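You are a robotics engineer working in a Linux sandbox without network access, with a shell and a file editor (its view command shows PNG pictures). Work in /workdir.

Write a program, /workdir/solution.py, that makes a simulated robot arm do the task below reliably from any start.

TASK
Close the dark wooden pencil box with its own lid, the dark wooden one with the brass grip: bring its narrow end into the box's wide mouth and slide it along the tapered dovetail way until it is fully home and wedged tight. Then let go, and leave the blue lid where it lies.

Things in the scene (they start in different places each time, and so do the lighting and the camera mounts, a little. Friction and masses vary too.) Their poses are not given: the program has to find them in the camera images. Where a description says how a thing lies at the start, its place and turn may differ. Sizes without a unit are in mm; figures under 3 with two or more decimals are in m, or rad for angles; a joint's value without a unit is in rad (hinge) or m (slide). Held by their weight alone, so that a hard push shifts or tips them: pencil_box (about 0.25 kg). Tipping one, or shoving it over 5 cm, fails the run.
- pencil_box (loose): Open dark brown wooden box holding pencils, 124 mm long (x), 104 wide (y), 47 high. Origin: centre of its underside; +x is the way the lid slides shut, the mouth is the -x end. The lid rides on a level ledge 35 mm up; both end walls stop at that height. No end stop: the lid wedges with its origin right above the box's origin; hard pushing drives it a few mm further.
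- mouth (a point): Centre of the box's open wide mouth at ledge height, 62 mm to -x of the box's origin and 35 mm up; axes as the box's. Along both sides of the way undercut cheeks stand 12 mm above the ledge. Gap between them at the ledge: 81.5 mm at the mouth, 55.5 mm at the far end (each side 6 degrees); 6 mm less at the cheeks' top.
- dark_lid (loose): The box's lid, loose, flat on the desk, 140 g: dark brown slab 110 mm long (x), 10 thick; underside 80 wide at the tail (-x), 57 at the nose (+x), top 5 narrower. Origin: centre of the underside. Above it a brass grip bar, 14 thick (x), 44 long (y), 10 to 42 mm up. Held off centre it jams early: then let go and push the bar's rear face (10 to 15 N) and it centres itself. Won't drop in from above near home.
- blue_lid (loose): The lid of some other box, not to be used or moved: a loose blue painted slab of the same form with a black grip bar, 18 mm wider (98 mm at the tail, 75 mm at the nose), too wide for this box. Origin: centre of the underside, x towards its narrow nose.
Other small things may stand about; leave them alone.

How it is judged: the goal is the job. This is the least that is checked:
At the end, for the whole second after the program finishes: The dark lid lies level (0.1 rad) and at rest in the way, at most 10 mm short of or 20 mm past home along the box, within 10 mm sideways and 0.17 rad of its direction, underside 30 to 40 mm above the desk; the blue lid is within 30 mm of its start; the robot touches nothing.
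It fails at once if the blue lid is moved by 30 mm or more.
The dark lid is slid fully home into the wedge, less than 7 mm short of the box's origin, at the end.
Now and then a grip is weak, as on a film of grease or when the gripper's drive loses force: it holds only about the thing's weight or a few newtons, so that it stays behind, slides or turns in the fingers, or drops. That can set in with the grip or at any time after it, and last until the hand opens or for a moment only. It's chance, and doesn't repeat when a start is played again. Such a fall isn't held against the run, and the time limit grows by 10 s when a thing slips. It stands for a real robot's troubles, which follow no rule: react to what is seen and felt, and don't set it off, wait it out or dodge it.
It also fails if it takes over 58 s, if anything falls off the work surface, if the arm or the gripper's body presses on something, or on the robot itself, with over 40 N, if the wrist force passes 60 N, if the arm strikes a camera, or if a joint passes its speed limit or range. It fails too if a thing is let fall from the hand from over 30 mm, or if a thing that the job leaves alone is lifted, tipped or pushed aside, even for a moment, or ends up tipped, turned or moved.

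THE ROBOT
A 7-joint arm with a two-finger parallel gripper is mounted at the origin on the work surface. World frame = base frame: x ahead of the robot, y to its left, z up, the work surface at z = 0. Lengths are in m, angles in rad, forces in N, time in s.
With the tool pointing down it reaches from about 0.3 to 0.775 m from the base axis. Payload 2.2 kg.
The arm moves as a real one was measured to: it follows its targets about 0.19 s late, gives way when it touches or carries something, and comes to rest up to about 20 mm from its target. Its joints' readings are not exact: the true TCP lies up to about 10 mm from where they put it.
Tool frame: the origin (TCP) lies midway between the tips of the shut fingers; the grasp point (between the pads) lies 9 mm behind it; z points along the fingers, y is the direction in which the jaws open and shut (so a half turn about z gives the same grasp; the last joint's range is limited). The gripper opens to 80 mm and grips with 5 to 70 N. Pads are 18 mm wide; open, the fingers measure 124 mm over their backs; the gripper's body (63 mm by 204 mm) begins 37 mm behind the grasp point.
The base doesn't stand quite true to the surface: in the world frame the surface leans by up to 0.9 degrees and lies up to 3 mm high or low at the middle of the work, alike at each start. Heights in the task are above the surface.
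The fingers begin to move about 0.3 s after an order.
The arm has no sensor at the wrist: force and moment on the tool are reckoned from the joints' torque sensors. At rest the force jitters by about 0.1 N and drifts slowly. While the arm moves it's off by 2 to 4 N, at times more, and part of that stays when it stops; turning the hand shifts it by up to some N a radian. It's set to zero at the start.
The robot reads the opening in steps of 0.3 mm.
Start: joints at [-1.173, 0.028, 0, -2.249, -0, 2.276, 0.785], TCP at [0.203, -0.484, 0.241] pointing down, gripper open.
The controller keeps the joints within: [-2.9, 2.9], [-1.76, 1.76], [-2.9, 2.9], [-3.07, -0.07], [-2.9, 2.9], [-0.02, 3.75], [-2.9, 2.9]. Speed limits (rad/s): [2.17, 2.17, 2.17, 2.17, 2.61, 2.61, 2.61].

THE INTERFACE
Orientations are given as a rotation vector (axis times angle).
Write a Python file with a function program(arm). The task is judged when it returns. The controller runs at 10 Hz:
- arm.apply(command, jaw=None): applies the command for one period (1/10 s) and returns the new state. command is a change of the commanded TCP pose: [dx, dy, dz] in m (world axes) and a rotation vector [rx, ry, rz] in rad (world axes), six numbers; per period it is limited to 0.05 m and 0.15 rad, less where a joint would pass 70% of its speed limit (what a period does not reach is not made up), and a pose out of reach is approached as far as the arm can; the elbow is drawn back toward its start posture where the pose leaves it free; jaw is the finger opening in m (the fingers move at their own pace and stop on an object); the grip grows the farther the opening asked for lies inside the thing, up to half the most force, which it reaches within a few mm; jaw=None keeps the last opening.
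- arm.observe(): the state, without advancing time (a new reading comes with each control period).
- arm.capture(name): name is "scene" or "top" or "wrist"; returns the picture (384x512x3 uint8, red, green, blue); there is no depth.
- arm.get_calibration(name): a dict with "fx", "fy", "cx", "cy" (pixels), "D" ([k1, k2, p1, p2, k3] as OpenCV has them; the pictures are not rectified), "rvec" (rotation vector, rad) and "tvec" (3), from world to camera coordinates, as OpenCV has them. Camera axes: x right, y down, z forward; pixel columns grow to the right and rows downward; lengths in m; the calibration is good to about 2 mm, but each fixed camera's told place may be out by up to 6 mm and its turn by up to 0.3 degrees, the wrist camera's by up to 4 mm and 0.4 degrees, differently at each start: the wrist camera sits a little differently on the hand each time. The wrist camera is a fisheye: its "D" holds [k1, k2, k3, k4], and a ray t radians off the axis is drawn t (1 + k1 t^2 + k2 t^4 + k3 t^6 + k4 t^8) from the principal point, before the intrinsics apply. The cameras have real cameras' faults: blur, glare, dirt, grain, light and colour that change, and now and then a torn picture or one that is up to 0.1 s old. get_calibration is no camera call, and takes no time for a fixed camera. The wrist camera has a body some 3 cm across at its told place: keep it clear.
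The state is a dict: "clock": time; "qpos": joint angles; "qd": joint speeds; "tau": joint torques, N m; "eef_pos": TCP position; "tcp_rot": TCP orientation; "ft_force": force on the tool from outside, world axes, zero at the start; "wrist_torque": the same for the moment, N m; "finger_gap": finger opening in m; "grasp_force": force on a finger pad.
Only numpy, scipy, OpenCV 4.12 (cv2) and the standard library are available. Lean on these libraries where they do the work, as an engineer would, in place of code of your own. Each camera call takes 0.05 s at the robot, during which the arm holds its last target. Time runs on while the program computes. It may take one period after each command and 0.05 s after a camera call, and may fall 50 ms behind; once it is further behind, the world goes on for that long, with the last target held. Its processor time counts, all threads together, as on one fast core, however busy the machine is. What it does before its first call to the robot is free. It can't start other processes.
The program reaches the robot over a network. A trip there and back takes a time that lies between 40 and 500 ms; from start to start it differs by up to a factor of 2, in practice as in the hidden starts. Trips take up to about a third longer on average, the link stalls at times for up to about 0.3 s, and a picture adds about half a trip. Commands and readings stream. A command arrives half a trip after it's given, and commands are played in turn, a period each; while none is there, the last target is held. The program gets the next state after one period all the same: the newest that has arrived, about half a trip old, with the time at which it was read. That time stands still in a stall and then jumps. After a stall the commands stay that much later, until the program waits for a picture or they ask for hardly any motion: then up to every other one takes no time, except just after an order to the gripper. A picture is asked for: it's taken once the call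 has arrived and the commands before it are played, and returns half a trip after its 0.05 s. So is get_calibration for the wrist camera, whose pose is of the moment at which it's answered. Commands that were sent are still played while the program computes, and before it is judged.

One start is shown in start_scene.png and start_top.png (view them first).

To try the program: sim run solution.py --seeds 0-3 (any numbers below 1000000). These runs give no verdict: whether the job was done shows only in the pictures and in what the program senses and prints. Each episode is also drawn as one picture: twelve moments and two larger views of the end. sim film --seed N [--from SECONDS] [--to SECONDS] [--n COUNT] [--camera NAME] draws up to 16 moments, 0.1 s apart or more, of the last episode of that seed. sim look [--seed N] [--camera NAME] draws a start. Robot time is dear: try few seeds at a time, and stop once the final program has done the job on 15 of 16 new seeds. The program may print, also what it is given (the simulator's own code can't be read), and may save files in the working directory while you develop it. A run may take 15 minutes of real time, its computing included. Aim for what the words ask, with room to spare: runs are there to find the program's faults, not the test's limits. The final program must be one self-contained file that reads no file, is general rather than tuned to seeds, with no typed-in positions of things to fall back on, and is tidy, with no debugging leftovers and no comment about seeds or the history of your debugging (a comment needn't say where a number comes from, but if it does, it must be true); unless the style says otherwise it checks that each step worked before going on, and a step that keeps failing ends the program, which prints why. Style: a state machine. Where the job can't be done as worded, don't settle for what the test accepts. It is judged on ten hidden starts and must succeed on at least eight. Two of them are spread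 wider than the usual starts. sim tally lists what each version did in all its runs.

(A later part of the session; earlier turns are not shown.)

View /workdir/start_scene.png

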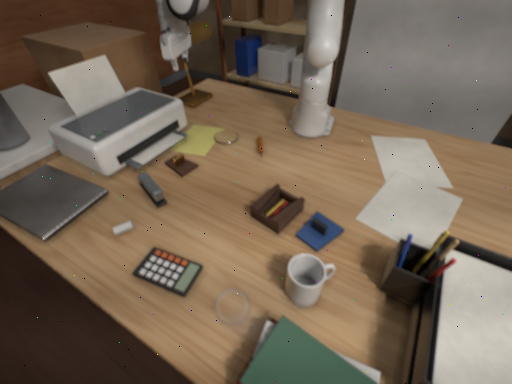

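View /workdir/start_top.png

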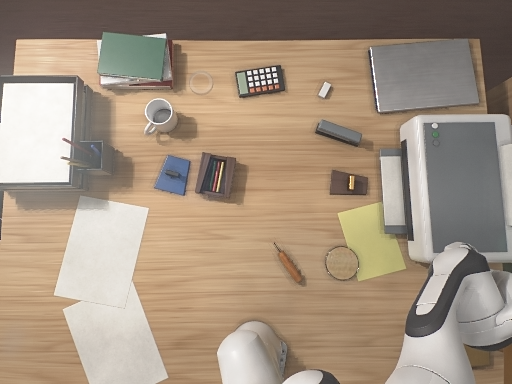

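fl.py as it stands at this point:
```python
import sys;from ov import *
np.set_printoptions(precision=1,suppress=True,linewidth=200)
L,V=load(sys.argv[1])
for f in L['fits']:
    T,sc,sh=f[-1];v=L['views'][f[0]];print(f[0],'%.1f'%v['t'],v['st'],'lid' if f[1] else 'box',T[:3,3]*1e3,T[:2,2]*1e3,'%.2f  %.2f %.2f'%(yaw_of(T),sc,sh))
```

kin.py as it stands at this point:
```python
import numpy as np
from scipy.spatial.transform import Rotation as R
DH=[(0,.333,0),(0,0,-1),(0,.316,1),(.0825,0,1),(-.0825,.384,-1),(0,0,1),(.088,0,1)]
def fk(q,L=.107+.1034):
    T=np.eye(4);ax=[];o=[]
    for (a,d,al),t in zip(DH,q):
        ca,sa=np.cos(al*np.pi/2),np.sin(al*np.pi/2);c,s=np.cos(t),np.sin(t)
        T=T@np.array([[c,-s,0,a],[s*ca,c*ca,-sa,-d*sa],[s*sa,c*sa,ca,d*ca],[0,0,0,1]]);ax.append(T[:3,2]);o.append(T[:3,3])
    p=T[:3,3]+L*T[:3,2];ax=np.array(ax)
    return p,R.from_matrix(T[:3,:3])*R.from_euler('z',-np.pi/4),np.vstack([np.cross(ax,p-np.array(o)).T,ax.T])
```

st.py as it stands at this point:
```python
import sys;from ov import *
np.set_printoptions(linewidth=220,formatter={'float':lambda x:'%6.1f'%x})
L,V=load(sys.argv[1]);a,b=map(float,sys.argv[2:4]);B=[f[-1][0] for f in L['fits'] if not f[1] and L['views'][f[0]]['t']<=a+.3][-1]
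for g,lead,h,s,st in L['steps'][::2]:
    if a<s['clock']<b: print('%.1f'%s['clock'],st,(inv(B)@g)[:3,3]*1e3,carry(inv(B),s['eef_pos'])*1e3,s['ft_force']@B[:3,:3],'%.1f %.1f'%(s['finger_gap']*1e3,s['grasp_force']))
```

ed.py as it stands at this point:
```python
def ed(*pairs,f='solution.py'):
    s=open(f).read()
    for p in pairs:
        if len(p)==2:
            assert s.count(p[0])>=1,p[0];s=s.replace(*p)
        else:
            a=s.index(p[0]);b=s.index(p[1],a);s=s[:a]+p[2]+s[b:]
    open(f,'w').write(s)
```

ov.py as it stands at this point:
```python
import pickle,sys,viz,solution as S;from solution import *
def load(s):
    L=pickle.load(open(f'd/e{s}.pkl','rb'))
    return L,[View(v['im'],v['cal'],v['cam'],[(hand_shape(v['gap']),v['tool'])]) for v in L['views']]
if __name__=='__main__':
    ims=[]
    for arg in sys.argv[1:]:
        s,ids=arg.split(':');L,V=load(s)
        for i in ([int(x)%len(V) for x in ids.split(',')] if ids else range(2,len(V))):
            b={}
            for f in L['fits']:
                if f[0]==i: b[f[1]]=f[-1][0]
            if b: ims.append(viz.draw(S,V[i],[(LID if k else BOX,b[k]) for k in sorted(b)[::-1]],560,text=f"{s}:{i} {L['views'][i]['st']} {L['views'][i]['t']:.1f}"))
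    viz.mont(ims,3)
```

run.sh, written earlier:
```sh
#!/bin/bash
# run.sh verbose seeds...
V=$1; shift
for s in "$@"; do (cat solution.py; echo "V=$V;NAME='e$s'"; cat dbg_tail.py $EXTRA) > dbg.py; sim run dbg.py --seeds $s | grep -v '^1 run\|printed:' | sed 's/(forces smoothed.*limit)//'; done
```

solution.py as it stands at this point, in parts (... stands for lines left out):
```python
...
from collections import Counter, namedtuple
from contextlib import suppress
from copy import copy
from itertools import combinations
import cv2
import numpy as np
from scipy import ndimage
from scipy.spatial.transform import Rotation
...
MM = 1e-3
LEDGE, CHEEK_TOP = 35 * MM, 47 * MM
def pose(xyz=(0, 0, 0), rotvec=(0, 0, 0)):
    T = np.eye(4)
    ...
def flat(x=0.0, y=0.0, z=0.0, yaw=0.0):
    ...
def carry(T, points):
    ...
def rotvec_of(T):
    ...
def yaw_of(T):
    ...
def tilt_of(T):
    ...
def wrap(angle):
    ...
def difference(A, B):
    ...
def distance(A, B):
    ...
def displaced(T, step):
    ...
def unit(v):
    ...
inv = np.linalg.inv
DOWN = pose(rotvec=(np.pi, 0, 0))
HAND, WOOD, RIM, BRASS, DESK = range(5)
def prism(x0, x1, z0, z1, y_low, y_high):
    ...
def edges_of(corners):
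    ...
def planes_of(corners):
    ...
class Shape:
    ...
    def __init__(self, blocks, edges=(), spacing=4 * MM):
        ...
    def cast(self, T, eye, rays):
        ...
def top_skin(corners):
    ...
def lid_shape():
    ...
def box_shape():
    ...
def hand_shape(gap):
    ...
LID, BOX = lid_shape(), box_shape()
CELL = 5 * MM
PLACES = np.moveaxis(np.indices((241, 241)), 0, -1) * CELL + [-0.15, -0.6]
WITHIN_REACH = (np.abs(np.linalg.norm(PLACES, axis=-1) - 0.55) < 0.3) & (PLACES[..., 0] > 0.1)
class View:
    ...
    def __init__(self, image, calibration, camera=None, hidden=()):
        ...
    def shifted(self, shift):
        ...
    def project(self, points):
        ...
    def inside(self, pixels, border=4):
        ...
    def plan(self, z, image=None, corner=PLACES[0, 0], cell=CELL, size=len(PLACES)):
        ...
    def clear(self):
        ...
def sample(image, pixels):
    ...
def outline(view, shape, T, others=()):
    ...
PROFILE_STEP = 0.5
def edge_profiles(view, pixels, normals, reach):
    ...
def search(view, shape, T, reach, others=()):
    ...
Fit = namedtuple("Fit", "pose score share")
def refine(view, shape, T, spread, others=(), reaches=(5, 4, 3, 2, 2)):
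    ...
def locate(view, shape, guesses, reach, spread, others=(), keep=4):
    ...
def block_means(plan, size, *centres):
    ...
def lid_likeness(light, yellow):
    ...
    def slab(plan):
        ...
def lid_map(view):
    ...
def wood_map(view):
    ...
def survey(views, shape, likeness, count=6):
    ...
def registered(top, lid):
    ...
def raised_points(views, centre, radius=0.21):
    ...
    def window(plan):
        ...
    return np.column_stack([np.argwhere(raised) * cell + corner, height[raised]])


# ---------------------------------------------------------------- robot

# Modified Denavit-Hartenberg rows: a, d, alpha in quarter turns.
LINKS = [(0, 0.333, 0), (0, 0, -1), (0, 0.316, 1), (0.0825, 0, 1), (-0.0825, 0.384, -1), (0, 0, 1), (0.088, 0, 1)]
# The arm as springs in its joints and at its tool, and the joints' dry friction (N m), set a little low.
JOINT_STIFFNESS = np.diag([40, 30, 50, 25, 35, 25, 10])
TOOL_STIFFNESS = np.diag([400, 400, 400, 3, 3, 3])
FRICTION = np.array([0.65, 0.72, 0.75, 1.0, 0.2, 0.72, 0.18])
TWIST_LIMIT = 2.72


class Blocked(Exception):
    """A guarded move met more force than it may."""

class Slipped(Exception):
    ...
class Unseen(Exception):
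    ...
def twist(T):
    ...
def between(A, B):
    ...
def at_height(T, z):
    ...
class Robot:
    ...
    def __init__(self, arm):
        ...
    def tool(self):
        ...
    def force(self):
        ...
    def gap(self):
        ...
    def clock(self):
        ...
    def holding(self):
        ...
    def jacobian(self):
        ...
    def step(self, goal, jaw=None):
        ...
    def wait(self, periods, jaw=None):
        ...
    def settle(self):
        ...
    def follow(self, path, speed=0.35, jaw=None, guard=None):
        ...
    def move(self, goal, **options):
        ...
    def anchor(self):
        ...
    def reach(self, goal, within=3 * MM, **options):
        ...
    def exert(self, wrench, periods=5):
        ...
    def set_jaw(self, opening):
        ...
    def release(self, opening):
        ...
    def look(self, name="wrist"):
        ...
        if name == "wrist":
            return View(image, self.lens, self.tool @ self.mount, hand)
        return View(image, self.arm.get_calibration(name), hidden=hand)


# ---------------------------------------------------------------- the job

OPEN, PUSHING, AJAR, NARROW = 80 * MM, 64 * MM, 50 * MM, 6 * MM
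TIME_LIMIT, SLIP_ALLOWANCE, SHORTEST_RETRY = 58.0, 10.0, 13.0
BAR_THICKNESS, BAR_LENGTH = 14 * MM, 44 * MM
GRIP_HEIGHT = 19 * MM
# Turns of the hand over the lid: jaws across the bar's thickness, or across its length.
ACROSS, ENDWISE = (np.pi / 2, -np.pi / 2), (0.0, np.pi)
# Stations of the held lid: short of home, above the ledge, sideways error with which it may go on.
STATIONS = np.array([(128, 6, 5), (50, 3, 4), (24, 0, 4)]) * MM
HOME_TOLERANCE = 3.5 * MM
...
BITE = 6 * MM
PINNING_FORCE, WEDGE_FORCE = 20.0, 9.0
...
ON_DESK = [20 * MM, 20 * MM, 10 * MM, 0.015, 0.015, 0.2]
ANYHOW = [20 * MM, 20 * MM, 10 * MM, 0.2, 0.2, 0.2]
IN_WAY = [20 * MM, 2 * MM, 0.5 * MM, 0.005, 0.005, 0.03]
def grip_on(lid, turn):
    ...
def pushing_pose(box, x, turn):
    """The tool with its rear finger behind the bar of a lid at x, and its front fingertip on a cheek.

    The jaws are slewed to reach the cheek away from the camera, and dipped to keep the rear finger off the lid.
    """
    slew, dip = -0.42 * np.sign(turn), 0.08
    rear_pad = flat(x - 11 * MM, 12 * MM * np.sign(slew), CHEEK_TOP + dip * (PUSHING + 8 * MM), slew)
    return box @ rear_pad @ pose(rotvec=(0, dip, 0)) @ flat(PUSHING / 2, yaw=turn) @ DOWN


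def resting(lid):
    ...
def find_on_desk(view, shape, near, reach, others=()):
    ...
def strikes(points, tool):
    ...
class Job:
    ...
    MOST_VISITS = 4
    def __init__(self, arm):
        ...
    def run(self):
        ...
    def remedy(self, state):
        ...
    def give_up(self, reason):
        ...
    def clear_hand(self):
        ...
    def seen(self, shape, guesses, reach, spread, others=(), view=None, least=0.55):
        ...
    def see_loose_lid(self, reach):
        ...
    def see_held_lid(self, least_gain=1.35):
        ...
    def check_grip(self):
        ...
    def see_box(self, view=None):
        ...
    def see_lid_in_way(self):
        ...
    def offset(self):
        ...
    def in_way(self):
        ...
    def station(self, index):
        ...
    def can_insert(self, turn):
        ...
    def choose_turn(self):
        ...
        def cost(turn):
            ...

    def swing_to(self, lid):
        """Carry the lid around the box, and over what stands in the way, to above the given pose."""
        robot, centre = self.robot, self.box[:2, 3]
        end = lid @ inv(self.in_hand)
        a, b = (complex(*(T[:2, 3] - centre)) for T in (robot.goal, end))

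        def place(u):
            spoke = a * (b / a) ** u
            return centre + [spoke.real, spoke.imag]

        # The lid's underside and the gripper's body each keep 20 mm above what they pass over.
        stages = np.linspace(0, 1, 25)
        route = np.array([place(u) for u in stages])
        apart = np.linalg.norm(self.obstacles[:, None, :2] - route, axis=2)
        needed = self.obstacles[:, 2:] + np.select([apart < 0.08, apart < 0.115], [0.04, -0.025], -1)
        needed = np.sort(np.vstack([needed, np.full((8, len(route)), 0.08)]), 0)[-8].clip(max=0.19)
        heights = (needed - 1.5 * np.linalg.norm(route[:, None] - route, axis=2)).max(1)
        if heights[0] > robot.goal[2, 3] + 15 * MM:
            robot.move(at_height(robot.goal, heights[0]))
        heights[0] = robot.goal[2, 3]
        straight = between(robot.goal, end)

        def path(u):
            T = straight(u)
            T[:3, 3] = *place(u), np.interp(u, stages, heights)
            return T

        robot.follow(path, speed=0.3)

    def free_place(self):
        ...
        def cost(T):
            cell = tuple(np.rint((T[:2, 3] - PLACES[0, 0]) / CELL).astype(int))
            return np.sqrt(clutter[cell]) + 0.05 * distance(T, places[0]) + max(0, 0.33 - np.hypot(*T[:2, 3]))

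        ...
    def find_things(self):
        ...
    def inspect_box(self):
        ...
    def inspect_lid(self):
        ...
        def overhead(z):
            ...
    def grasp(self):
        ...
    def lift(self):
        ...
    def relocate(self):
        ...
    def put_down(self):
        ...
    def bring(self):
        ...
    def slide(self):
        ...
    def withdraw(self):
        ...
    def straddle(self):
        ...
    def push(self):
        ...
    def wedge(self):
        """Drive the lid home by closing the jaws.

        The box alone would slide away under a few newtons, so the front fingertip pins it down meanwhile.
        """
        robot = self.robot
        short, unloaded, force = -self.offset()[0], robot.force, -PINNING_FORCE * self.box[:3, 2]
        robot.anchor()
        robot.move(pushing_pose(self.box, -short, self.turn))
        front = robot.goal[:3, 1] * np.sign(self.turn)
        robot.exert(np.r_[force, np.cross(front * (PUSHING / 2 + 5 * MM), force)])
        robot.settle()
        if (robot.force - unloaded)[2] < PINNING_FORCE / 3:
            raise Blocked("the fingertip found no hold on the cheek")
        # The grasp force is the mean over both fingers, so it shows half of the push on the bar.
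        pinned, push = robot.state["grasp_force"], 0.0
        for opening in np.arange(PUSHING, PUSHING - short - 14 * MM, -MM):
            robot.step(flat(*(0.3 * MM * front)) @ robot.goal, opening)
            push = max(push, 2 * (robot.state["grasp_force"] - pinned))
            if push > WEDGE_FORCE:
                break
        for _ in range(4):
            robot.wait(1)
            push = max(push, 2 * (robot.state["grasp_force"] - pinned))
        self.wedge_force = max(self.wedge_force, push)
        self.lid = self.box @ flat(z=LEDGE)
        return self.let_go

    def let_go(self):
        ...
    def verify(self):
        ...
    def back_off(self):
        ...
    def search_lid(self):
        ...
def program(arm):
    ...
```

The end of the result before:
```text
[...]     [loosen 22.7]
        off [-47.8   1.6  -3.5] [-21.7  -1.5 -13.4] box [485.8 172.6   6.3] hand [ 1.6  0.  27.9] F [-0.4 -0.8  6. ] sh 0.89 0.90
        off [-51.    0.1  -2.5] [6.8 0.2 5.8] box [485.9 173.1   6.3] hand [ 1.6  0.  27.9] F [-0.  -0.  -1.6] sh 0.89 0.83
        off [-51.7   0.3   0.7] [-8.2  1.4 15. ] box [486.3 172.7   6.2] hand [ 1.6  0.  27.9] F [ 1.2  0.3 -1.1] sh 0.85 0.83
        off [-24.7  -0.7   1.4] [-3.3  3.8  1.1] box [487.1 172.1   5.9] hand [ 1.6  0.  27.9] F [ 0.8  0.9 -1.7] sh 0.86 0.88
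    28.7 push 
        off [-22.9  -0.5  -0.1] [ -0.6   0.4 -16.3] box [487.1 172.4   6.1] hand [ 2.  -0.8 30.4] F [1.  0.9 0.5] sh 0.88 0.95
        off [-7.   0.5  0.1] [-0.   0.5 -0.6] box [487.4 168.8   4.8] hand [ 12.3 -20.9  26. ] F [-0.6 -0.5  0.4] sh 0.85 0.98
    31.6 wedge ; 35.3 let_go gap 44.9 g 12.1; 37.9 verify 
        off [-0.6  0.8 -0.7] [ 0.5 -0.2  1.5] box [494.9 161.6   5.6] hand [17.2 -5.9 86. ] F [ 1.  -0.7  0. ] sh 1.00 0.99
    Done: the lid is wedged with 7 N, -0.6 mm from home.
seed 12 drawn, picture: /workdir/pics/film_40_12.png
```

```bash
cd /workdir; for s in 5 12 11 9; do python3 fl.py $s | grep box | grep 'push\|verify' | sed -n '4p;6p'; done; cat > a5.py <<'E'
import pickle,sys;from kin import fk;from solution import *
from scipy.optimize import least_squares
np.set_printoptions(precision=2,suppress=True,linewidth=220)
D=[]
for sd in (1,2,3,5,6,7,8,9,10,11,12,22,49,58):
    L=pickle.load(open(f'd/e{sd}.pkl','rb'));S=L['steps']
    for a,T in L['anchors'].items():
        if S[a][4] not in('slide','grasp'): continue
        b=a+1
        while b<len(S)-1 and not np.allclose(S[b][0],S[b-1][0]): b+=1
        c=b
        while c<len(S)-1 and np.allclose(S[c+1][0],S[b][0]) and c<b+6: c+=1
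        s=S[c][3];J0,J1=[fk(x[3]['qpos'],.2192)[2] for x in(S[a-1],S[c])]
        err=difference(pose(s['eef_pos'],s['tcp_rot']),S[c][0])
        D.append((J0,S[a-1][2],J1,S[c][2],S[c][1]-S[a-1][1]-err,err))
    if sd in(12,11):
        q=np.array([np.abs(x[3]['qd'])/np.array([2.17]*4+[2.61]*3) for x in S]);i=q.max(1).argmax();print(sd,S[i][3]['clock'],S[i][4],q[i],S[i][3]['qpos'],np.abs([x[3]['qpos'] for x in S]).max(0))
W=np.array([1,1,1,.1,.1,.1])*1e3
def res(p):
    def l(J,h): return J@np.linalg.solve(JOINT_STIFFNESS+J.T@TOOL_STIFFNESS@J,p*h)
    return np.ravel([(l(J1,h1)-l(J0,h0)-need)*W for J0,h0,J1,h1,need,_ in D])
r=least_squares(res,FRICTION);print(len(D),r.x,r.fun.reshape(-1,6).std(0),res(FRICTION).reshape(-1,6).std(0))
E
python3 a5.py; python3 st.py 12 16.7 21.2
```

```text
13 28.0 push box [624.5 113.3   0.8] [2.4 3.3] -0.15  0.55 0.96
19 38.0 push box [642.1 104.3  -0.4] [2.3 4.3] -0.17  0.54 0.94
14 31.6 push box [487.4 168.8   4.8] [-1.3 -6. ] -0.23  0.44 0.98
15 38.0 verify box [494.9 161.6   5.6] [-0.9 -5.4] -0.21  0.38 0.99
18 41.5 push box [478.9 -78.6  -2. ] [-1.2  8.1] -0.32  0.45 1.00
19 47.1 verify box [481.4 -85.2  -3.8] [-1.1  8.9] -0.28  0.48 0.98
12 27.6 push box [572.6 -64.4   1.5] [-9.2 12.8] 0.20  0.44 0.98
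13 33.2 verify box [577.4 -69.9   1. ] [-8.8 13.1] 0.23  0.43 0.99
11 14.6167 bring [0.21 0.58 0.07 0.04 0.06 0.44 0.1 ] [ 0.27 -0.15 -0.14 -2.8  -0.11  2.59  2.54] [1.17 0.43 0.5  2.91 0.23 3.1  2.7 ]
12 18.3583 bring [0.13 0.11 0.65 0.03 0.48 0.   0.12] [-0.49 -0.14  0.48 -3.03  0.32  2.89 -1.67] [1.17 0.53 1.12 3.04 0.49 2.89 2.44]
84 [0.41 0.95 0.3  0.78 0.08 0.78 0.17] [1.3  1.2  1.53 0.48 0.42 0.78] [1.51 1.62 1.61 0.61 0.47 0.88]
16.8 bring [  44.1 -481.2   71.9] [  47.2 -481.6   67.2] [   0.7    1.5   -0.1] 13.9 35.0
17.0 bring [  27.0 -469.7  101.4] [  46.5 -481.3   68.3] [   1.0    1.2   -0.7] 13.9 35.0
17.2 bring [  -2.8 -447.6  155.9] [  37.9 -476.1   84.3] [   0.3   -0.4   -4.2] 13.9 35.0
17.4 bring [ -39.8 -415.8  185.6] [  18.4 -458.9  133.5] [   0.6    2.3   -2.2] 13.9 35.0
17.6 bring [ -78.2 -375.7  166.4] [ -13.7 -427.2  187.1] [   1.7    0.1    2.1] 13.9 35.0
17.8 bring [-113.3 -329.5   85.4] [ -58.8 -383.1  178.3] [  -0.7    1.1    1.7] 13.9 35.0
18.0 bring [-141.7 -279.2   74.7] [-101.1 -336.9  114.4] [   1.0    1.8   -1.7] 13.9 35.0
18.2 bring [-161.5 -228.3   74.4] [-138.0 -282.5   77.0] [  -0.3    1.6   -2.5] 13.9 35.0
18.4 bring [-172.6 -179.8   74.1] [-146.7 -236.5   78.0] [   1.9    0.3   -0.4] 13.9 35.0
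18.6 bring [-175.9 -135.8   73.9] [-156.2 -193.9   82.1] [   0.9   -0.3   -0.5] 13.9 35.0
18.8 bring [-173.3  -97.9   73.7] [-165.9 -157.0   82.3] [   0.8    1.2   -1.9] 13.9 35.0
19.0 bring [-166.8  -66.9   73.5] [-164.9 -121.2   84.7] [   0.7    1.1   -0.7] 13.9 35.0
19.2 bring [-158.4  -42.6   73.4] [-158.7  -92.0   85.1] [   0.7    1.9   -1.4] 13.9 35.0
19.4 bring [-149.8  -24.6   73.3] [-150.7  -67.5   85.2] [   0.7    1.7   -0.5] 13.9 35.0
19.6 bring [-142.6  -12.3   73.2] [-141.2  -47.9   86.1] [  -1.0    0.1   -1.8] 13.9 35.0
19.8 bring [-137.7   -5.0   73.2] [-130.9  -35.6   85.5] [   1.4    0.4   -0.9] 13.9 35.0
20.0 bring [-135.9   -2.6   73.2] [-125.4  -27.8   83.7] [   0.5    0.8   -1.5] 13.9 35.0
20.2 bring [-135.9   -2.6   66.2] [-124.0  -22.0   82.4] [   0.6    1.0   -0.6] 13.9 35.0
20.4 bring [-135.9   -2.7   63.8] [-123.2  -23.2   78.7] [   1.4    0.8   -1.1] 13.9 35.0
20.6 bring [-135.9   -2.7   63.8] [-123.8  -23.9   73.1] [   0.9    2.1   -1.6] 13.9 35.0
20.8 bring [-135.9   -2.7   63.8] [-123.5  -23.6   71.3] [   0.8    1.9   -2.2] 13.9 35.0
21.1 slide [-123.5  -21.7   69.5] [-123.5  -22.3   69.9] [   0.9    0.6   -2.5] 13.9 35.0
```

```bash
cd /workdir; python3 - <<'E'
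from ed import ed
ed(('[0.65, 0.72, 0.75, 1.0, 0.2, 0.72, 0.18]','[0.4, 0.85, 0.3, 0.8, 0.1, 0.75, 0.16]'),
("the joints' dry friction (N m), set a little low.","the joints' dry friction (N m)."),
('''            return centre + [spoke.real, spoke.imag]''','''            xy = centre + [spoke.real, spoke.imag]
            return unit(xy) * max(np.linalg.norm(xy), nearest)'''),
('''        def place(u):''','''        nearest = min(0.36, *(np.hypot(*T[:2, 3]) for T in (robot.goal, end)))

        def place(u):'''),
('''for T in (robot.goal, end))

        nearest''','''for T in (robot.goal, end))
        nearest'''),
("Carry the lid around the box, and over what stands in the way, to above the given pose.","Carry the lid to above a pose: around the box, clear of the base and over what stands in the way."),
('np.full((8, len(route)), 0.08)]), 0)[-8].clip(max=0.19)','np.full((16, len(route)), 0.08)]), 0)[-16].clip(max=0.17)'),
('needed - 1.5 *','needed - 0.8 *'),
("        # The lid's underside and the gripper's body each keep 20 mm above what they pass over.","        # The lid's underside and the gripper's body keep 20 mm above all but a few stray points."),
('-0.42 * np.sign(turn)','-0.33 * np.sign(turn)'),('x - 11 * MM, 12 * MM','x - 10 * MM, 18 * MM'),('80 * MM, 64 * MM','80 * MM, 60 * MM'),
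('short - 14 * MM','short - 12 * MM'),('20.0, 9.0','23.0, 9.0'),
('max(0, 0.33 - np.hypot','max(0, 0.35 - np.hypot'),
)
E
cat > inj2.py <<'E'
# test harness only: lose the lid once with its nose over the mouth
_sl=Job.slide;_c=[0]
def slide(s):
    if not _c[0]:
        _c[0]=1;r=s.robot;d={'e13':.1,'e14':.075}.get(NAME,.088)
        r.reach(s.box@flat(-d,0,LEDGE+.005)@inv(s.in_hand),speed=.07);r.wait(8,.019);r.move(flat(z=.02)@r.goal);r.wait(10,0.0);print('[still held]',r.gap)
    return _sl(s)
Job.slide=slide
E
EXTRA=inj2.py ./run.sh 0 13 14 | cut -c1-210; python3 fl.py 13 | sed -n 7,20p;python3 fl.py 14 | sed -n 7,20p; python3 ov.py 13:8,9,10 14:8,9,10
```

View /workdir/m.png

```text
seed 13: ran (45.08 s, 2.56 s of it while the program computed)
  peaks : {'wrist_N': 25.57, 'joint_speed': 0.62}
    0.0 find_things ; 0.3 inspect_box ; 4.3 inspect_lid ;     cloud 2081 [0, 0, 8, 8] 0.11
    8.4 grasp turn -1.6; 12.3 lift gap 13.9 g 34.8; 14.0 bring ;     off [-134.1   -7.7   12.8] [-19.5  37.    3.4] box [593.5 -54.2   2.6] hand [-2.8  0.  21.8] F [ 2.   2.  -1.3] sh 0.80 0.85
    19.6 s, slide: the lid slipped out of the fingers
    19.6 back_off ; 22.3 grasp turn -1.6; 26.1 lift gap 13.9 g 34.5; 27.7 bring ;     off [-135.8   -3.7   12.9] [-0.3  6.9 -4.2] box [595.8 -53.    1.7] hand [ 0.9  0.  19. ] F [ 2.2  2.4 -2.5] sh 0.92 0.73
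    29.5 slide 
        off [-128.1    0.3    6.1] [ 2.1 -0.1  7.3] box [595.7 -53.    1.9] hand [ 0.9  0.  19. ] F [ 1.8  2.  -1.6] sh 0.95 0.72
        off [-47.6   1.9   1.9] [ 4.1 -2.1 -0.6] box [594.4 -55.3   2.4] hand [ 0.9  0.  19. ] F [ 2.4  2.8 -0.5] sh 0.95 0.64
        off [-23.5   2.    0.9] [  2.9  -0.6 -14.9] box [593.8 -56.7   2.7] hand [ 0.9  0.  19. ] F [1.4 2.8 0.2] sh 0.93 0.73
    35.0 push 
        off [-24.2   2.4   0.1] [ 0.   1.4 -7.4] box [593.7 -56.9   2.6] hand [ 0.7  2.3 20.8] F [1.1 3.2 0.4] sh 0.89 0.77
        off [-6.6 -1.   0.1] [0.1 3.1 1.3] box [594.3 -59.5   3.5] hand [22.2 24.  23.9] F [-0.5  2.2  0.6] sh 0.97 1.00
    38.0 wedge ; 40.9 let_go gap 47.7 g 18.1; 43.4 verify 
        off [0.4 0.2 0.2] [-0.4  0.4  6.5] box [598.4 -60.1   3.3] hand [20.4 11.1 86.5] F [ 2.2  2.  -0.2] sh 1.00 1.00
    Done: the lid is wedged with 13 N, +0.4 mm from home.
seed 13 drawn, picture: /workdir/pics/film_41_13.png
seed 14: ran (53.19 s, 2.56 s of it while the program computed)
  peaks : {'wrist_N': 25.4, 'joint_speed': 0.49}
    0.0 find_things ; 0.2 inspect_box ; 4.6 inspect_lid ;     cloud 1582 [36, 0, 52, 52] 0.10
    8.9 grasp turn -1.6; 16.0 lift gap 13.9 g 35.0; 17.6 bring ;     off [-136.    -5.4   11.5] [ 42.2 -40.   33. ] box [713.9  36.4   2.4] hand [ 2.4  0.  20.3] F [-0.3  0.2 -1.7] sh 0.81 0.61
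    27.6 s, slide: the lid slipped out of the fingers
    27.6 back_off ; 30.0 grasp turn -1.6; 34.6 lift gap 13.9 g 35.0; 36.1 bring ;     off [-133.1   -3.9    9.3] [-7.6  7.1 -3.6] box [713.3  36.    2.5] hand [-5.2 -0.  22. ] F [ 0.9  0.2 -1.4] sh 0.79 0.65
    37.4 slide 
        off [-130.1    0.5    6.5] [-2.3  2.1  1. ] box [713.6  35.9   2.7] hand [-5.2 -0.  22. ] F [ 1.7  0.8 -2.2] sh 0.72 0.64
        off [-48.6  -0.8   2.5] [ 3.6 -5.  16.9] box [713.5  34.4   2.7] hand [-5.2 -0.  22. ] F [ 0.2  1.4 -1.3] sh 0.78 0.58
        off [-22.9   2.8   2.2] [  4.8  -2.7 -14.4] box [713.3  32.8   2.8] hand [-5.2 -0.  22. ] F [-0.3  0.5 -0.9] sh 0.89 0.57
    42.9 push 
        off [-23.4   2.1  -0.1] [  0.2  -0.2 -12. ] box [713.   32.5   3.3] hand [-4.   1.4 24. ] F [ 0.2  0.5 -1. ] sh 0.86 0.55
        off [-5.5 -1.  -0.1] [ 0.   1.8 -1.2] box [712.8  30.6   4.6] hand [20.6 23.6 23.8] F [-0.7  0.6  0.8] sh 0.91 0.98
    45.8 wedge ; 49.2 let_go gap 43.3 g 14.5; 51.7 verify 
        off [ 0.2  0.4 -0.2] [-0.1  2.4  3. ] box [718.8  31.2   4.6] hand [21.  11.9 85.6] F [ 1.  -0.2 -0.9] sh 1.00 0.98
    Done: the lid is wedged with 9 N, +0.2 mm from home.
seed 14 drawn, picture: /workdir/pics/film_42_14.png
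5 9.9 grasp lid [ 516.6 -326.7   -0.6] [ 4.2 30.5] 0.77  0.67 0.92
6 14.0 lift lid [ 517.7 -327.1   52.7] [ 1.7 37.9] 0.78  0.75 0.93
7 16.6 bring lid [459.3 -41.7  49.9] [32.3 20.2] -0.14  0.61 0.80
7 16.6 bring box [593.5 -54.2   2.6] [-5.2 11.1] -0.15  0.51 0.85
8 22.2 back_off box [594.7 -56.5   1.3] [-5.2 11.2] -0.15  0.44 0.65
9 22.3 back_off lid [480.4 -34.1   7.2] [-2.5  0.2] 3.02  0.37 0.48
9 22.3 back_off lid [480.7 -34.7   8.2] [-4.9  1.3] 3.02  0.37 0.49
9 22.3 back_off lid [496.4 -40.8  18.2] [-342.5   69.1] -0.13  0.62 0.90
10 23.9 grasp lid [494.9 -35.1  20.6] [-350.7   62.7] -0.15  0.62 0.88
11 27.7 lift lid [497.9 -35.8  78.4] [-348.6   55.1] -0.15  0.77 0.95
12 29.5 bring lid [460.4 -35.6  48.7] [-2.8  8.9] -0.15  0.69 0.92
12 29.5 bring box [595.8 -53.    1.7] [-5.1 11.1] -0.15  0.51 0.73
13 30.5 slide lid [468.4 -32.   41.6] [-8.   8.2] -0.14  0.66 0.95
13 30.5 slide box [595.7 -53.    1.9] [-5.2 11.2] -0.15  0.50 0.72
4 8.9 inspect_lid lid [454.4 308.1   4.8] [-1.  -4.2] -1.70  0.65 0.87
5 13.8 grasp lid [455.  310.1   6.1] [-1.6 -8.8] -1.69  0.42 0.72
6 17.6 lift lid [455.9 312.   61.9] [-4.  -7.7] -1.68  0.47 0.68
7 24.1 bring lid [583.8  -3.3  47.7] [-27. -45.] 0.31  0.50 0.81
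7 24.1 bring box [713.9  36.4   2.4] [-8.7  6.9] 0.27  0.38 0.61
8 29.9 back_off box [714.6  33.    1.5] [-8.8  7.1] 0.26  0.35 0.55
9 30.0 back_off lid [587.6   2.    3.5] [-2.8  5.7] 0.26  0.60 0.83
9 30.0 back_off lid [587.7   1.9   3.6] [-5.  10.4] 0.27  0.60 0.82
10 31.7 grasp lid [586.7   3.4   5.4] [-16.3  11.1] 0.27  0.54 0.75
11 36.1 lift lid [591.1   9.3  57.2] [-15.3  20. ] 0.28  0.54 0.80
12 37.4 bring lid [585.1  -2.4  45.2] [-0.  14.5] 0.27  0.47 0.79
12 37.4 bring box [713.3  36.    2.5] [-8.9  7.1] 0.27  0.39 0.65
13 38.2 slide lid [586.7   2.9  42.2] [-2.6  6.1] 0.28  0.47 0.72
13 38.2 slide box [713.6  35.9   2.7] [-9.   7.2] 0.27  0.38 0.64
```

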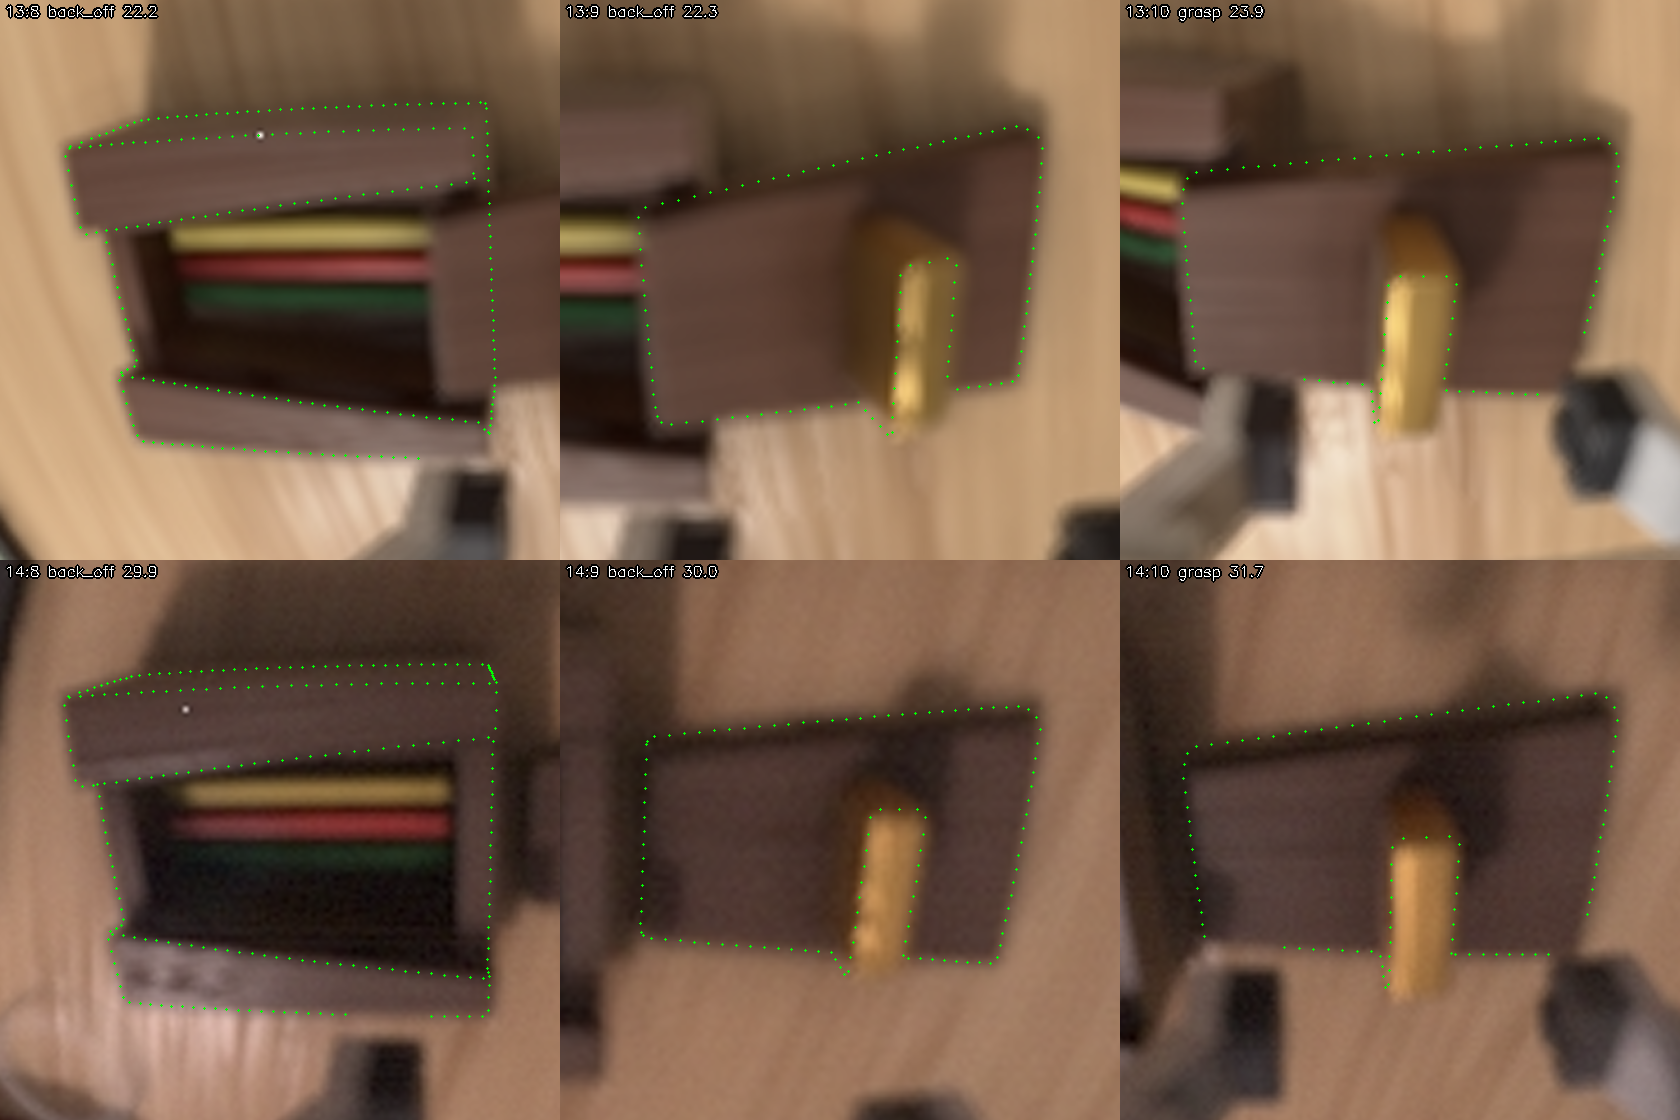

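```bash
cd /workdir; wc -l solution.py; awk 'length>120{print FILENAME": "FNR}' solution.py; sed -n '1,25p;/--- the job/,$p' solution.py
```

```text
1090 solution.py
solution.py: 796
solution.py: 989
"""Close the pencil box with its sliding lid.

The box and the lid are found in the top picture and then measured by fitting
their known edges to wrist pictures.  The lid is taken by its brass bar, led
nose first through the mouth, let go on the ledge and pushed home with one
finger.  The job is a state machine (class Job); every state checks its result.

Poses are 4x4 matrices, lengths are in m and angles in rad.
"""
from collections import Counter, namedtuple
from contextlib import suppress
from copy import copy
from itertools import combinations

import cv2
import numpy as np
from scipy import ndimage
from scipy.spatial.transform import Rotation

cv2.setNumThreads(1)

MM = 1e-3
LEDGE, CHEEK_TOP = 35 * MM, 47 * MM


# ---------------------------------------------------------------- the job

OPEN, PUSHING, AJAR, NARROW = 80 * MM, 60 * MM, 50 * MM, 6 * MM
TIME_LIMIT, SLIP_ALLOWANCE, SHORTEST_RETRY = 58.0, 10.0, 13.0
BAR_THICKNESS, BAR_LENGTH = 14 * MM, 44 * MM
GRIP_HEIGHT = 19 * MM
# Turns of the hand over the lid: jaws across the bar's thickness, or across its length.
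ACROSS, ENDWISE = (np.pi / 2, -np.pi / 2), (0.0, np.pi)
# Stations of the held lid: short of home, above the ledge, sideways error with which it may go on.
STATIONS = np.array([(128, 6, 5), (50, 3, 4), (24, 0, 4)]) * MM
HOME_TOLERANCE = 3.5 * MM
# Pushed lightly, the lid stops about this far short of home.
BITE = 6 * MM
PINNING_FORCE, WEDGE_FORCE = 23.0, 9.0

# Uncertainties along and about a thing's own axes.
ON_DESK = [20 * MM, 20 * MM, 10 * MM, 0.015, 0.015, 0.2]
ANYHOW = [20 * MM, 20 * MM, 10 * MM, 0.2, 0.2, 0.2]
IN_WAY = [20 * MM, 2 * MM, 0.5 * MM, 0.005, 0.005, 0.03]


def grip_on(lid, turn):
    return lid @ flat(z=GRIP_HEIGHT, yaw=turn) @ DOWN


def pushing_pose(box, x, turn):
    """The tool with its rear finger behind the bar of a lid at x, and its front fingertip on a cheek.

    The jaws are slewed to reach the cheek away from the camera, and dipped to keep the rear finger off the lid.
    """
    slew, dip = -0.33 * np.sign(turn), 0.08
    rear_pad = flat(x - 10 * MM, 18 * MM * np.sign(slew), CHEEK_TOP + dip * (PUSHING + 8 * MM), slew)
    return box @ rear_pad @ pose(rotvec=(0, dip, 0)) @ flat(PUSHING / 2, yaw=turn) @ DOWN


def resting(lid):
    """The lid's pose raised or lowered until its lowest corner is on the desk."""
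    return flat(z=-carry(lid, LID.points)[:, 2].min()) @ lid


def find_on_desk(view, shape, near, reach, others=()):
    """Fit a shape that stands on the desk in any turn; a second pass settles which end is which."""
    guesses = [flat(*near[:2, 3], yaw=yaw_of(near) + yaw) for yaw in np.arange(0, 2 * np.pi, np.pi / 18)]
    rough = locate(view, shape, guesses, reach, ON_DESK, others)[0].pose
    guesses = [rough @ flat(yaw=flip + yaw) for flip in (0, np.pi) for yaw in (-0.2, -0.1, 0, 0.1, 0.2)]
    return locate(view, shape, guesses, 20 * MM, ON_DESK, others, keep=6)[0]


def strikes(points, tool):
    """How many of the points the gripper's body or its camera would meet on the way down to a pose."""
    x, y, z = carry(inv(tool), points).T / MM
    body = (np.abs(x) < 38) & (np.abs(y) < 108) & (z < -40)
    camera = (np.hypot(x - 78, y + 19) < 20) & (z < -72)
    return np.count_nonzero(body | camera)


class Job:
    """The state machine. Each state is a method that returns the next one, or None when done."""

    MOST_VISITS = 4

    def __init__(self, arm):
        self.robot = Robot(arm)
        self.deadline = TIME_LIMIT
        self.top = None
        self.box = self.lid = None
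        self.box_places = []
        self.obstacles = np.empty((0, 3))
        self.turn = None
        self.gripped = self.in_hand = None
        self.wedge_force = 0.0

    def run(self):
        state, visits, trouble = self.find_things, Counter(), "no progress"
        while state:
            visits[state.__name__] += 1
            if visits[state.__name__] > self.MOST_VISITS:
                return self.give_up(f"'{state.__name__}' keeps failing ({trouble})")
            try:
                state = state()
            except (Blocked, Slipped, Unseen) as error:
                trouble = f"{state.__name__}: {error}"
                print(f"{self.robot.clock:.1f} s, {trouble}")
                if isinstance(error, Slipped):
                    self.deadline = TIME_LIMIT + SLIP_ALLOWANCE
                if self.robot.clock > self.deadline - SHORTEST_RETRY:
                    return self.give_up(f"no time for another try ({trouble})")
                state = self.remedy(state)

    def remedy(self, state):
        """The state that deals with a failed one."""
        if state in (self.find_things, self.inspect_box):
            return self.inspect_box if self.box_places else self.find_things
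        if state in (self.inspect_lid, self.search_lid, self.back_off):
            return self.search_lid
        if self.robot.holding and state != self.put_down:
            return self.withdraw if state == self.slide else self.put_down
        return self.back_off

    def give_up(self, reason):
        """Say why, and take an empty hand clear of things."""
        print(f"Giving up: {reason}.")
        if not self.robot.holding:
            self.clear_hand()

    def clear_hand(self):
        robot = self.robot
        robot.release(min(max(AJAR, robot.gap + 5 * MM), OPEN))
        robot.exert(np.zeros(6), 2)
        robot.move(at_height(robot.goal, max(robot.goal[2, 3], 0.12)))

    # ---- measurements and plans

    def seen(self, shape, guesses, reach, spread, others=(), view=None, least=0.55):
        """A shape's fit to a wrist picture, and that picture; a poor one is taken again."""
        for _ in range(2):
            view = view or self.robot.look()
            fit = locate(view, shape, guesses, reach, spread, others)[0]
            if fit.share >= least:
                return fit, view
            view = None
        raise Unseen(f"the {'lid' if shape is LID else 'box'} is not where it was expected")

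    def see_loose_lid(self, reach):
        """Measure the lid where it lies: flat on the desk, or else on the box or leaning on something."""
        level, others = flat(*self.lid[:2, 3], yaw=yaw_of(self.lid)), [(BOX, self.box)]
        for _ in range(2):
            view = self.robot.look()
            fit = find_on_desk(view, LID, level, reach, others)
            if distance(fit.pose, self.box) < 0.08:
                fit = fit._replace(score=0.0, share=0.0)
            if fit.share < 0.8 or distance(fit.pose, self.box) < 0.115:
                tilts = [(0, pitch, 0) for pitch in (-0.6, -0.45, -0.3, 0.3)] + [(-0.35, 0, 0), (0.35, 0, 0)]
                slewed = [level @ flat(yaw=yaw) for yaw in (-0.3, -0.15, 0, 0.15, 0.3)]
                guesses = [resting(T @ pose(rotvec=tilt)) for T in slewed for tilt in tilts]
                guesses += [at_height(T, self.box[2, 3] + LEDGE) for T in slewed]
                for other in locate(view, LID, guesses, reach, ANYHOW, others, keep=6):
                    propped = tilt_of(other.pose) > 0.2 or distance(other.pose, self.box) < 0.08
                    if propped and other.score > 1.1 * fit.score:
                        fit = other
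            if fit.share > 0.62:
                self.lid = fit.pose
                return view
        raise Unseen("the lid is not where it was expected")

    def see_held_lid(self, least_gain=1.35):
        """Measure the lid in the fingers, where it can only slide and turn about the jaws' axis.

        It counts as having moved only if that fits the picture `least_gain` times better.
        """
        view, others = self.robot.look(), [(BOX, self.box)]
        tool, pads = self.robot.tool, flat(z=-9 * MM)
        self.lid = tool @ self.in_hand
        guesses = [tool @ flat(z=sag * MM) @ pads @ pose(rotvec=(0, swing, 0)) @ inv(pads) @ self.in_hand
                   for sag in (0, 7, 14) for swing in (0, -0.2, 0.2)]
        tilts = [0.04, 0.01] if self.turn in ACROSS else [0.01, 0.04]
        fit, view = self.seen(LID, guesses, 6 * MM, [3 * MM] * 3 + tilts + [0.02], others, view)
        unmoved = refine(view, LID, self.lid, [0.01 * MM] * 6, others, reaches=(2,))
        if fit.score > least_gain * unmoved.score:
            self.lid, self.in_hand = fit.pose, inv(tool) @ fit.pose
        return view

    def check_grip(self):
        slip = difference(self.in_hand, self.gripped)
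        if slip[2] > 9 * MM or np.linalg.norm(slip[3:]) > 0.15:
            raise Slipped("the lid has moved in the fingers")

    def see_box(self, view=None):
        guesses = [self.box @ flat(yaw=yaw) for yaw in (0, -0.1, 0.1)]
        spread = [10 * MM, 10 * MM, 2 * MM, 0.002, 0.002, 0.05]
        fit, view = self.seen(BOX, guesses, 16 * MM, spread, [(LID, self.lid)], view, least=0.4)
        self.box = fit.pose
        return view

    def see_lid_in_way(self):
        x = self.offset()[0]
        view = self.see_box()
        guesses = [self.box @ flat(x + step * MM, 0, LEDGE) for step in range(-18, 19, 4)]
        fit, view = self.seen(LID, guesses, 2 * MM, IN_WAY, [(BOX, self.box)], view, least=0.4)
        self.lid = fit.pose
        self.see_box(view)

    def offset(self):
        """Where the lid is from home, in the box's axes."""
        return carry(inv(self.box), self.lid[:3, 3]) - [0, 0, LEDGE]

    def in_way(self):
        (x, y, z), relative = self.offset(), inv(self.box) @ self.lid
        return (-60 * MM < x < 15 * MM and abs(y) < 8 * MM and abs(z) < 6 * MM
                and tilt_of(relative) < 0.12 and abs(yaw_of(relative)) < 0.15)

    def station(self, index):
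        short, above, _ = STATIONS[index]
        return self.box @ flat(-short, 0, LEDGE + above)

    def can_insert(self, turn):
        return turn in ACROSS and all(abs(twist(grip_on(self.station(i), turn))) < TWIST_LIMIT for i in (0, -1))

    def choose_turn(self):
        """The grasp that clears the obstacles, needs no regrasp and turns the wrist least, in that order."""
        def cost(turn):
            grip = grip_on(self.lid, turn)
            turning = abs(twist(grip) - twist(self.robot.tool)) + abs(twist(grip) - twist(grip_on(self.station(0), turn)))
            return strikes(self.obstacles, grip) + 12 * (not self.can_insert(turn)) + turning

        return min((t for t in ACROSS + ENDWISE if abs(twist(grip_on(self.lid, t))) < TWIST_LIMIT), key=cost)

    def swing_to(self, lid):
        """Carry the lid to above a pose: around the box, clear of the base and over what stands in the way."""
        robot, centre = self.robot, self.box[:2, 3]
        end = lid @ inv(self.in_hand)
        a, b = (complex(*(T[:2, 3] - centre)) for T in (robot.goal, end))
        nearest = min(0.36, *(np.hypot(*T[:2, 3]) for T in (robot.goal, end)))

        def place(u):
            spoke = a * (b / a) ** u
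            xy = centre + [spoke.real, spoke.imag]
            return unit(xy) * max(np.linalg.norm(xy), nearest)

        # The lid's underside and the gripper's body keep 20 mm above all but a few stray points.
        stages = np.linspace(0, 1, 25)
        route = np.array([place(u) for u in stages])
        apart = np.linalg.norm(self.obstacles[:, None, :2] - route, axis=2)
        needed = self.obstacles[:, 2:] + np.select([apart < 0.08, apart < 0.115], [0.04, -0.025], -1)
        needed = np.sort(np.vstack([needed, np.full((16, len(route)), 0.08)]), 0)[-16].clip(max=0.17)
        heights = (needed - 0.8 * np.linalg.norm(route[:, None] - route, axis=2)).max(1)
        if heights[0] > robot.goal[2, 3] + 15 * MM:
            robot.move(at_height(robot.goal, heights[0]))
        heights[0] = robot.goal[2, 3]
        straight = between(robot.goal, end)

        def path(u):
            T = straight(u)
            T[:3, 3] = *place(u), np.interp(u, stages, heights)
            return T

        robot.follow(path, speed=0.3)

    def free_place(self):
        """A lid pose, lined up with the box, on the barest desk near the front of its mouth."""
        light = np.log(self.top.plan(0)[..., 1] + 10)
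        clutter = block_means(ndimage.gaussian_gradient_magnitude(light, 1) ** 2, (150, 150), (0, 0))[0]
        places = [self.box @ flat(-x, y) for x in (0.14, 0.17) for y in (0, -0.04, 0.04, -0.08, 0.08)]

        def cost(T):
            cell = tuple(np.rint((T[:2, 3] - PLACES[0, 0]) / CELL).astype(int))
            return np.sqrt(clutter[cell]) + 0.05 * distance(T, places[0]) + max(0, 0.35 - np.hypot(*T[:2, 3]))

        return min(places, key=cost)

    # ---- states

    def find_things(self):
        views = self.top, _ = self.robot.look("top"), self.robot.look("scene")
        lids = survey(views, LID, lid_map(self.top))
        if not lids:
            raise Unseen("no dark lid on the desk")
        self.lid = lids[0].pose
        boxes = survey(views, BOX, np.mean([wood_map(view) for view in views], 0))
        self.box_places = [fit.pose for fit in boxes if distance(fit.pose, self.lid) > 0.07]
        if not self.box_places:
            raise Unseen("no pencil box on the desk")
        return self.inspect_box

    def inspect_box(self):
        """Confirm the box from close by, and tell its mouth from its far end."""
        box = self.box_places.pop(0)
        yaw = np.arctan2(box[1, 3], box[0, 3])
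        self.robot.move(flat(*box[:2, 3], 0.14, yaw) @ flat(-0.07) @ DOWN, speed=0.45, jaw=NARROW)
        self.robot.settle()
        for _ in range(2):
            fit = find_on_desk(self.robot.look(), BOX, box, 36 * MM)
            if fit.share > 0.55:
                self.box = fit.pose
                return self.inspect_lid
        raise Unseen("what looked like the box is something else")

    def inspect_lid(self):
        """Measure the lid and what stands around it from two places, and choose the grasp."""
        robot = self.robot

        def overhead(z):
            return flat(*self.lid[:2, 3], z, yaw_of(self.lid) + self.choose_turn()) @ DOWN

        inward = flat(*(-0.06 * unit(self.lid[:2, 3] * [1, 2])))
        robot.move(inward @ overhead(0.17), speed=0.45, jaw=NARROW)
        robot.settle()
        first = self.see_loose_lid(50 * MM)
        if self.in_way():
            return self.straddle
        robot.move(overhead(0.13))
        robot.settle()
        second = self.see_loose_lid(12 * MM)
        points = raised_points([registered(self.top, self.lid), first, second], self.lid[:3, 3])
        self.obstacles = points[np.linalg.norm(points[:, :2] - self.lid[:2, 3], axis=1) > 65 * MM]
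        self.turn = self.choose_turn()
        return self.grasp

    def grasp(self):
        robot, grip = self.robot, grip_on(self.lid, self.turn)
        opening, width = (AJAR, BAR_THICKNESS) if self.turn in ACROSS else (OPEN, BAR_LENGTH)
        if abs(twist(grip) - twist(robot.goal)) > 0.3:
            robot.move(at_height(grip, robot.goal[2, 3]), jaw=opening)
        robot.move(grip @ flat(z=-45 * MM), jaw=opening)
        robot.settle()
        spread = ON_DESK if tilt_of(self.lid) < 0.08 else ANYHOW
        guesses = [flat(z=z * MM) @ self.lid for z in (-12, -6, 0, 6)]
        self.lid = self.seen(LID, guesses, 14 * MM, spread, [(BOX, self.box)])[0].pose
        robot.reach(grip_on(self.lid, self.turn), speed=0.08, guard=12)
        robot.set_jaw(0)
        if abs(robot.gap - width) > 4 * MM:
            raise Blocked("the fingers did not close on the bar")
        robot.held_width = width
        self.in_hand = inv(grip_on(np.eye(4), self.turn))
        self.in_hand[[0, 2], 3] = (inv(robot.tool) @ self.lid)[[0, 2], 3]
        return self.lift

    def lift(self):
        """Raise the lid and see that it came along as it was gripped."""
        robot, self.gripped = self.robot, self.in_hand
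        robot.move(flat(z=55 * MM) @ robot.goal, speed=0.12, guard=20)
        robot.settle()
        self.see_held_lid(least_gain=0)
        self.check_grip()
        # The bar is midway between the jaws, so what offset is seen there is the camera mount's.
        recentre = flat(y=-self.in_hand[1, 3])
        robot.mount, self.in_hand = recentre @ robot.mount, recentre @ self.in_hand
        return self.bring if self.can_insert(self.turn) else self.relocate

    def relocate(self):
        """Take the lid to where it can be gripped in a way that suits the box."""
        self.swing_to(self.free_place())
        self.robot.settle()
        self.see_held_lid()
        return self.put_down

    def put_down(self):
        robot = self.robot
        lid = robot.tool @ self.in_hand
        self.lid = flat(*lid[:2, 3], self.box[2, 3], yaw_of(lid))
        robot.move(flat(z=12 * MM) @ self.lid @ inv(self.in_hand), speed=0.12)
        with suppress(Blocked):
            robot.move(flat(z=-18 * MM) @ robot.goal, speed=0.04, guard=6)
        robot.release(OPEN)
        self.lid = robot.tool @ self.in_hand
        robot.move(flat(z=55 * MM) @ robot.goal)
        robot.settle()
        self.see_loose_lid(16 * MM)
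        self.turn = self.choose_turn()
        return self.grasp

    def bring(self):
        """Carry the lid to in front of the mouth."""
        before_mouth = self.station(0) @ flat(-8 * MM, 0, 6 * MM)
        self.swing_to(before_mouth)
        self.robot.move(before_mouth @ inv(self.in_hand), speed=0.15)
        self.robot.settle()
        self.see_box(self.see_held_lid())
        self.check_grip()
        return self.slide

    def slide(self):
        """Lead the nose through the mouth and along the way, station by station, by sight."""
        for index, (short, above, sideways) in enumerate(STATIONS):
            for _ in range(3):
                self.robot.anchor()
                self.robot.move(self.station(index) @ inv(self.in_hand), speed=0.07, guard=12)
                self.robot.settle()
                before = self.box
                self.see_box(self.see_held_lid())
                if distance(self.box, before) > 10 * MM:
                    raise Blocked("the lid is pushing the box along")
                x, y, z = self.offset()
                if abs(x + short) < 8 * MM and abs(y) < sideways and abs(z - above) < 3 * MM:
                    break
            else:
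                raise Blocked("the lid does not line up with the way")
        self.robot.release(PUSHING)
        return self.push

    def withdraw(self):
        """Take the held lid back out of the way for another try."""
        robot = self.robot
        depth = carry(inv(self.station(0)), (robot.tool @ self.in_hand)[:3, 3])[0]
        robot.move(flat(*(-(depth + 15 * MM) * self.box[:3, 0])) @ robot.goal, speed=0.1)
        robot.move(flat(z=15 * MM) @ robot.goal)
        robot.settle()
        self.see_box(self.see_held_lid())
        self.check_grip()
        return self.slide

    def straddle(self):
        """Bring the open fingers over a lid that already lies in the way."""
        robot = self.robot
        self.see_lid_in_way()
        self.turn = min(ACROSS, key=lambda t: (not self.can_insert(t), abs(twist(grip_on(self.lid, t)) - twist(robot.tool))))
        above = flat(z=38 * MM) @ pushing_pose(self.box, self.offset()[0] - 8 * MM, self.turn)
        robot.reach(above, jaw=PUSHING)
        return self.push

    def push(self):
        """Push the bar's rear face, so that the free lid centres itself, until the wedge begins to bite."""
        robot, hover = self.robot, flat(z=7 * MM)
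        self.see_lid_in_way()
        robot.anchor()
        robot.move(hover @ pushing_pose(self.box, self.offset()[0] - 8 * MM, self.turn), speed=0.1, guard=12)
        robot.settle()
        robot.anchor()
        robot.move(hover @ pushing_pose(self.box, -BITE, self.turn), speed=0.04, guard=12)
        robot.settle()
        self.lid = self.box @ flat(-BITE, 0, LEDGE)
        self.see_lid_in_way()
        if not self.in_way() or self.offset()[0] < -20 * MM:
            raise Blocked("the lid does not slide on")
        return self.wedge

    def wedge(self):
        """Drive the lid home by closing the jaws.

        The box alone would slide away under a few newtons, so the front fingertip pins it down meanwhile.
        """
        robot = self.robot
        short, unloaded, force = -self.offset()[0], robot.force, -PINNING_FORCE * self.box[:3, 2]
        robot.anchor()
        robot.move(pushing_pose(self.box, -short, self.turn))
        front = robot.goal[:3, 1] * np.sign(self.turn)
        robot.exert(np.r_[force, np.cross(front * (PUSHING / 2 + 5 * MM), force)])
        robot.settle()
        if (robot.force - unloaded)[2] < PINNING_FORCE / 3:
            raise Blocked("the fingertip found no hold on the cheek")
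        # The grasp force is the mean over both fingers, so it shows half of the push on the bar.
        pinned, push = robot.state["grasp_force"], 0.0
        for opening in np.arange(PUSHING, PUSHING - short - 12 * MM, -MM):
            robot.step(flat(*(0.3 * MM * front)) @ robot.goal, opening)
            push = max(push, 2 * (robot.state["grasp_force"] - pinned))
            if push > WEDGE_FORCE:
                break
        for _ in range(4):
            robot.wait(1)
            push = max(push, 2 * (robot.state["grasp_force"] - pinned))
        self.wedge_force = max(self.wedge_force, push)
        self.lid = self.box @ flat(z=LEDGE)
        return self.let_go

    def let_go(self):
        """Take the load off, and draw the rear finger back from the bar before rising."""
        robot = self.robot
        robot.wait(1, robot.gap + 4 * MM)
        robot.exert(np.zeros(6), 4)
        robot.move(flat(*(-5 * MM * self.box[:2, 0]), 10 * MM) @ robot.goal)
        robot.wait(3, OPEN)
        robot.move(flat(z=60 * MM) @ robot.goal, speed=0.15)
        robot.settle()
        return self.verify

    def verify(self):
        self.see_lid_in_way()
        short = -self.offset()[0]
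        if not self.in_way() or short > HOME_TOLERANCE:
            raise Unseen(f"the lid is not home ({short / MM:.0f} mm short)")
        if self.wedge_force < WEDGE_FORCE / 2:
            raise Blocked("the lid did not feel tight")
        print(f"Done: the lid is wedged with {self.wedge_force:.0f} N, {-short / MM:+.1f} mm from home.")
        return None

    def back_off(self):
        """Open the hand, rise, and look for the lid where it was last."""
        robot = self.robot
        if robot.held_width:
            self.lid = robot.tool @ self.in_hand
        self.clear_hand()
        robot.settle()
        if distance(self.lid, self.box) < 0.2:
            with suppress(Unseen):
                self.see_box()
        self.see_loose_lid(60 * MM)
        if self.in_way():
            return self.straddle
        self.turn = self.choose_turn()
        return self.grasp

    def search_lid(self):
        """Draw the arm out of the top camera's sight and find the lid anew."""
        robot = self.robot
        side = -1.0 if self.lid[1, 3] > 0 else 1.0
        robot.move(at_height(robot.goal, 0.24))
        robot.move(flat(yaw=side) @ flat(0.36, 0, 0.26) @ DOWN, speed=0.45)
        views = self.top, _ = robot.look("top"), robot.look("scene")
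        lids = survey(views, LID, lid_map(self.top))
        if not lids:
            raise Unseen("no dark lid on the desk")
        self.lid = lids[0].pose
        return self.inspect_lid


def program(arm):
    Job(arm).run()
```

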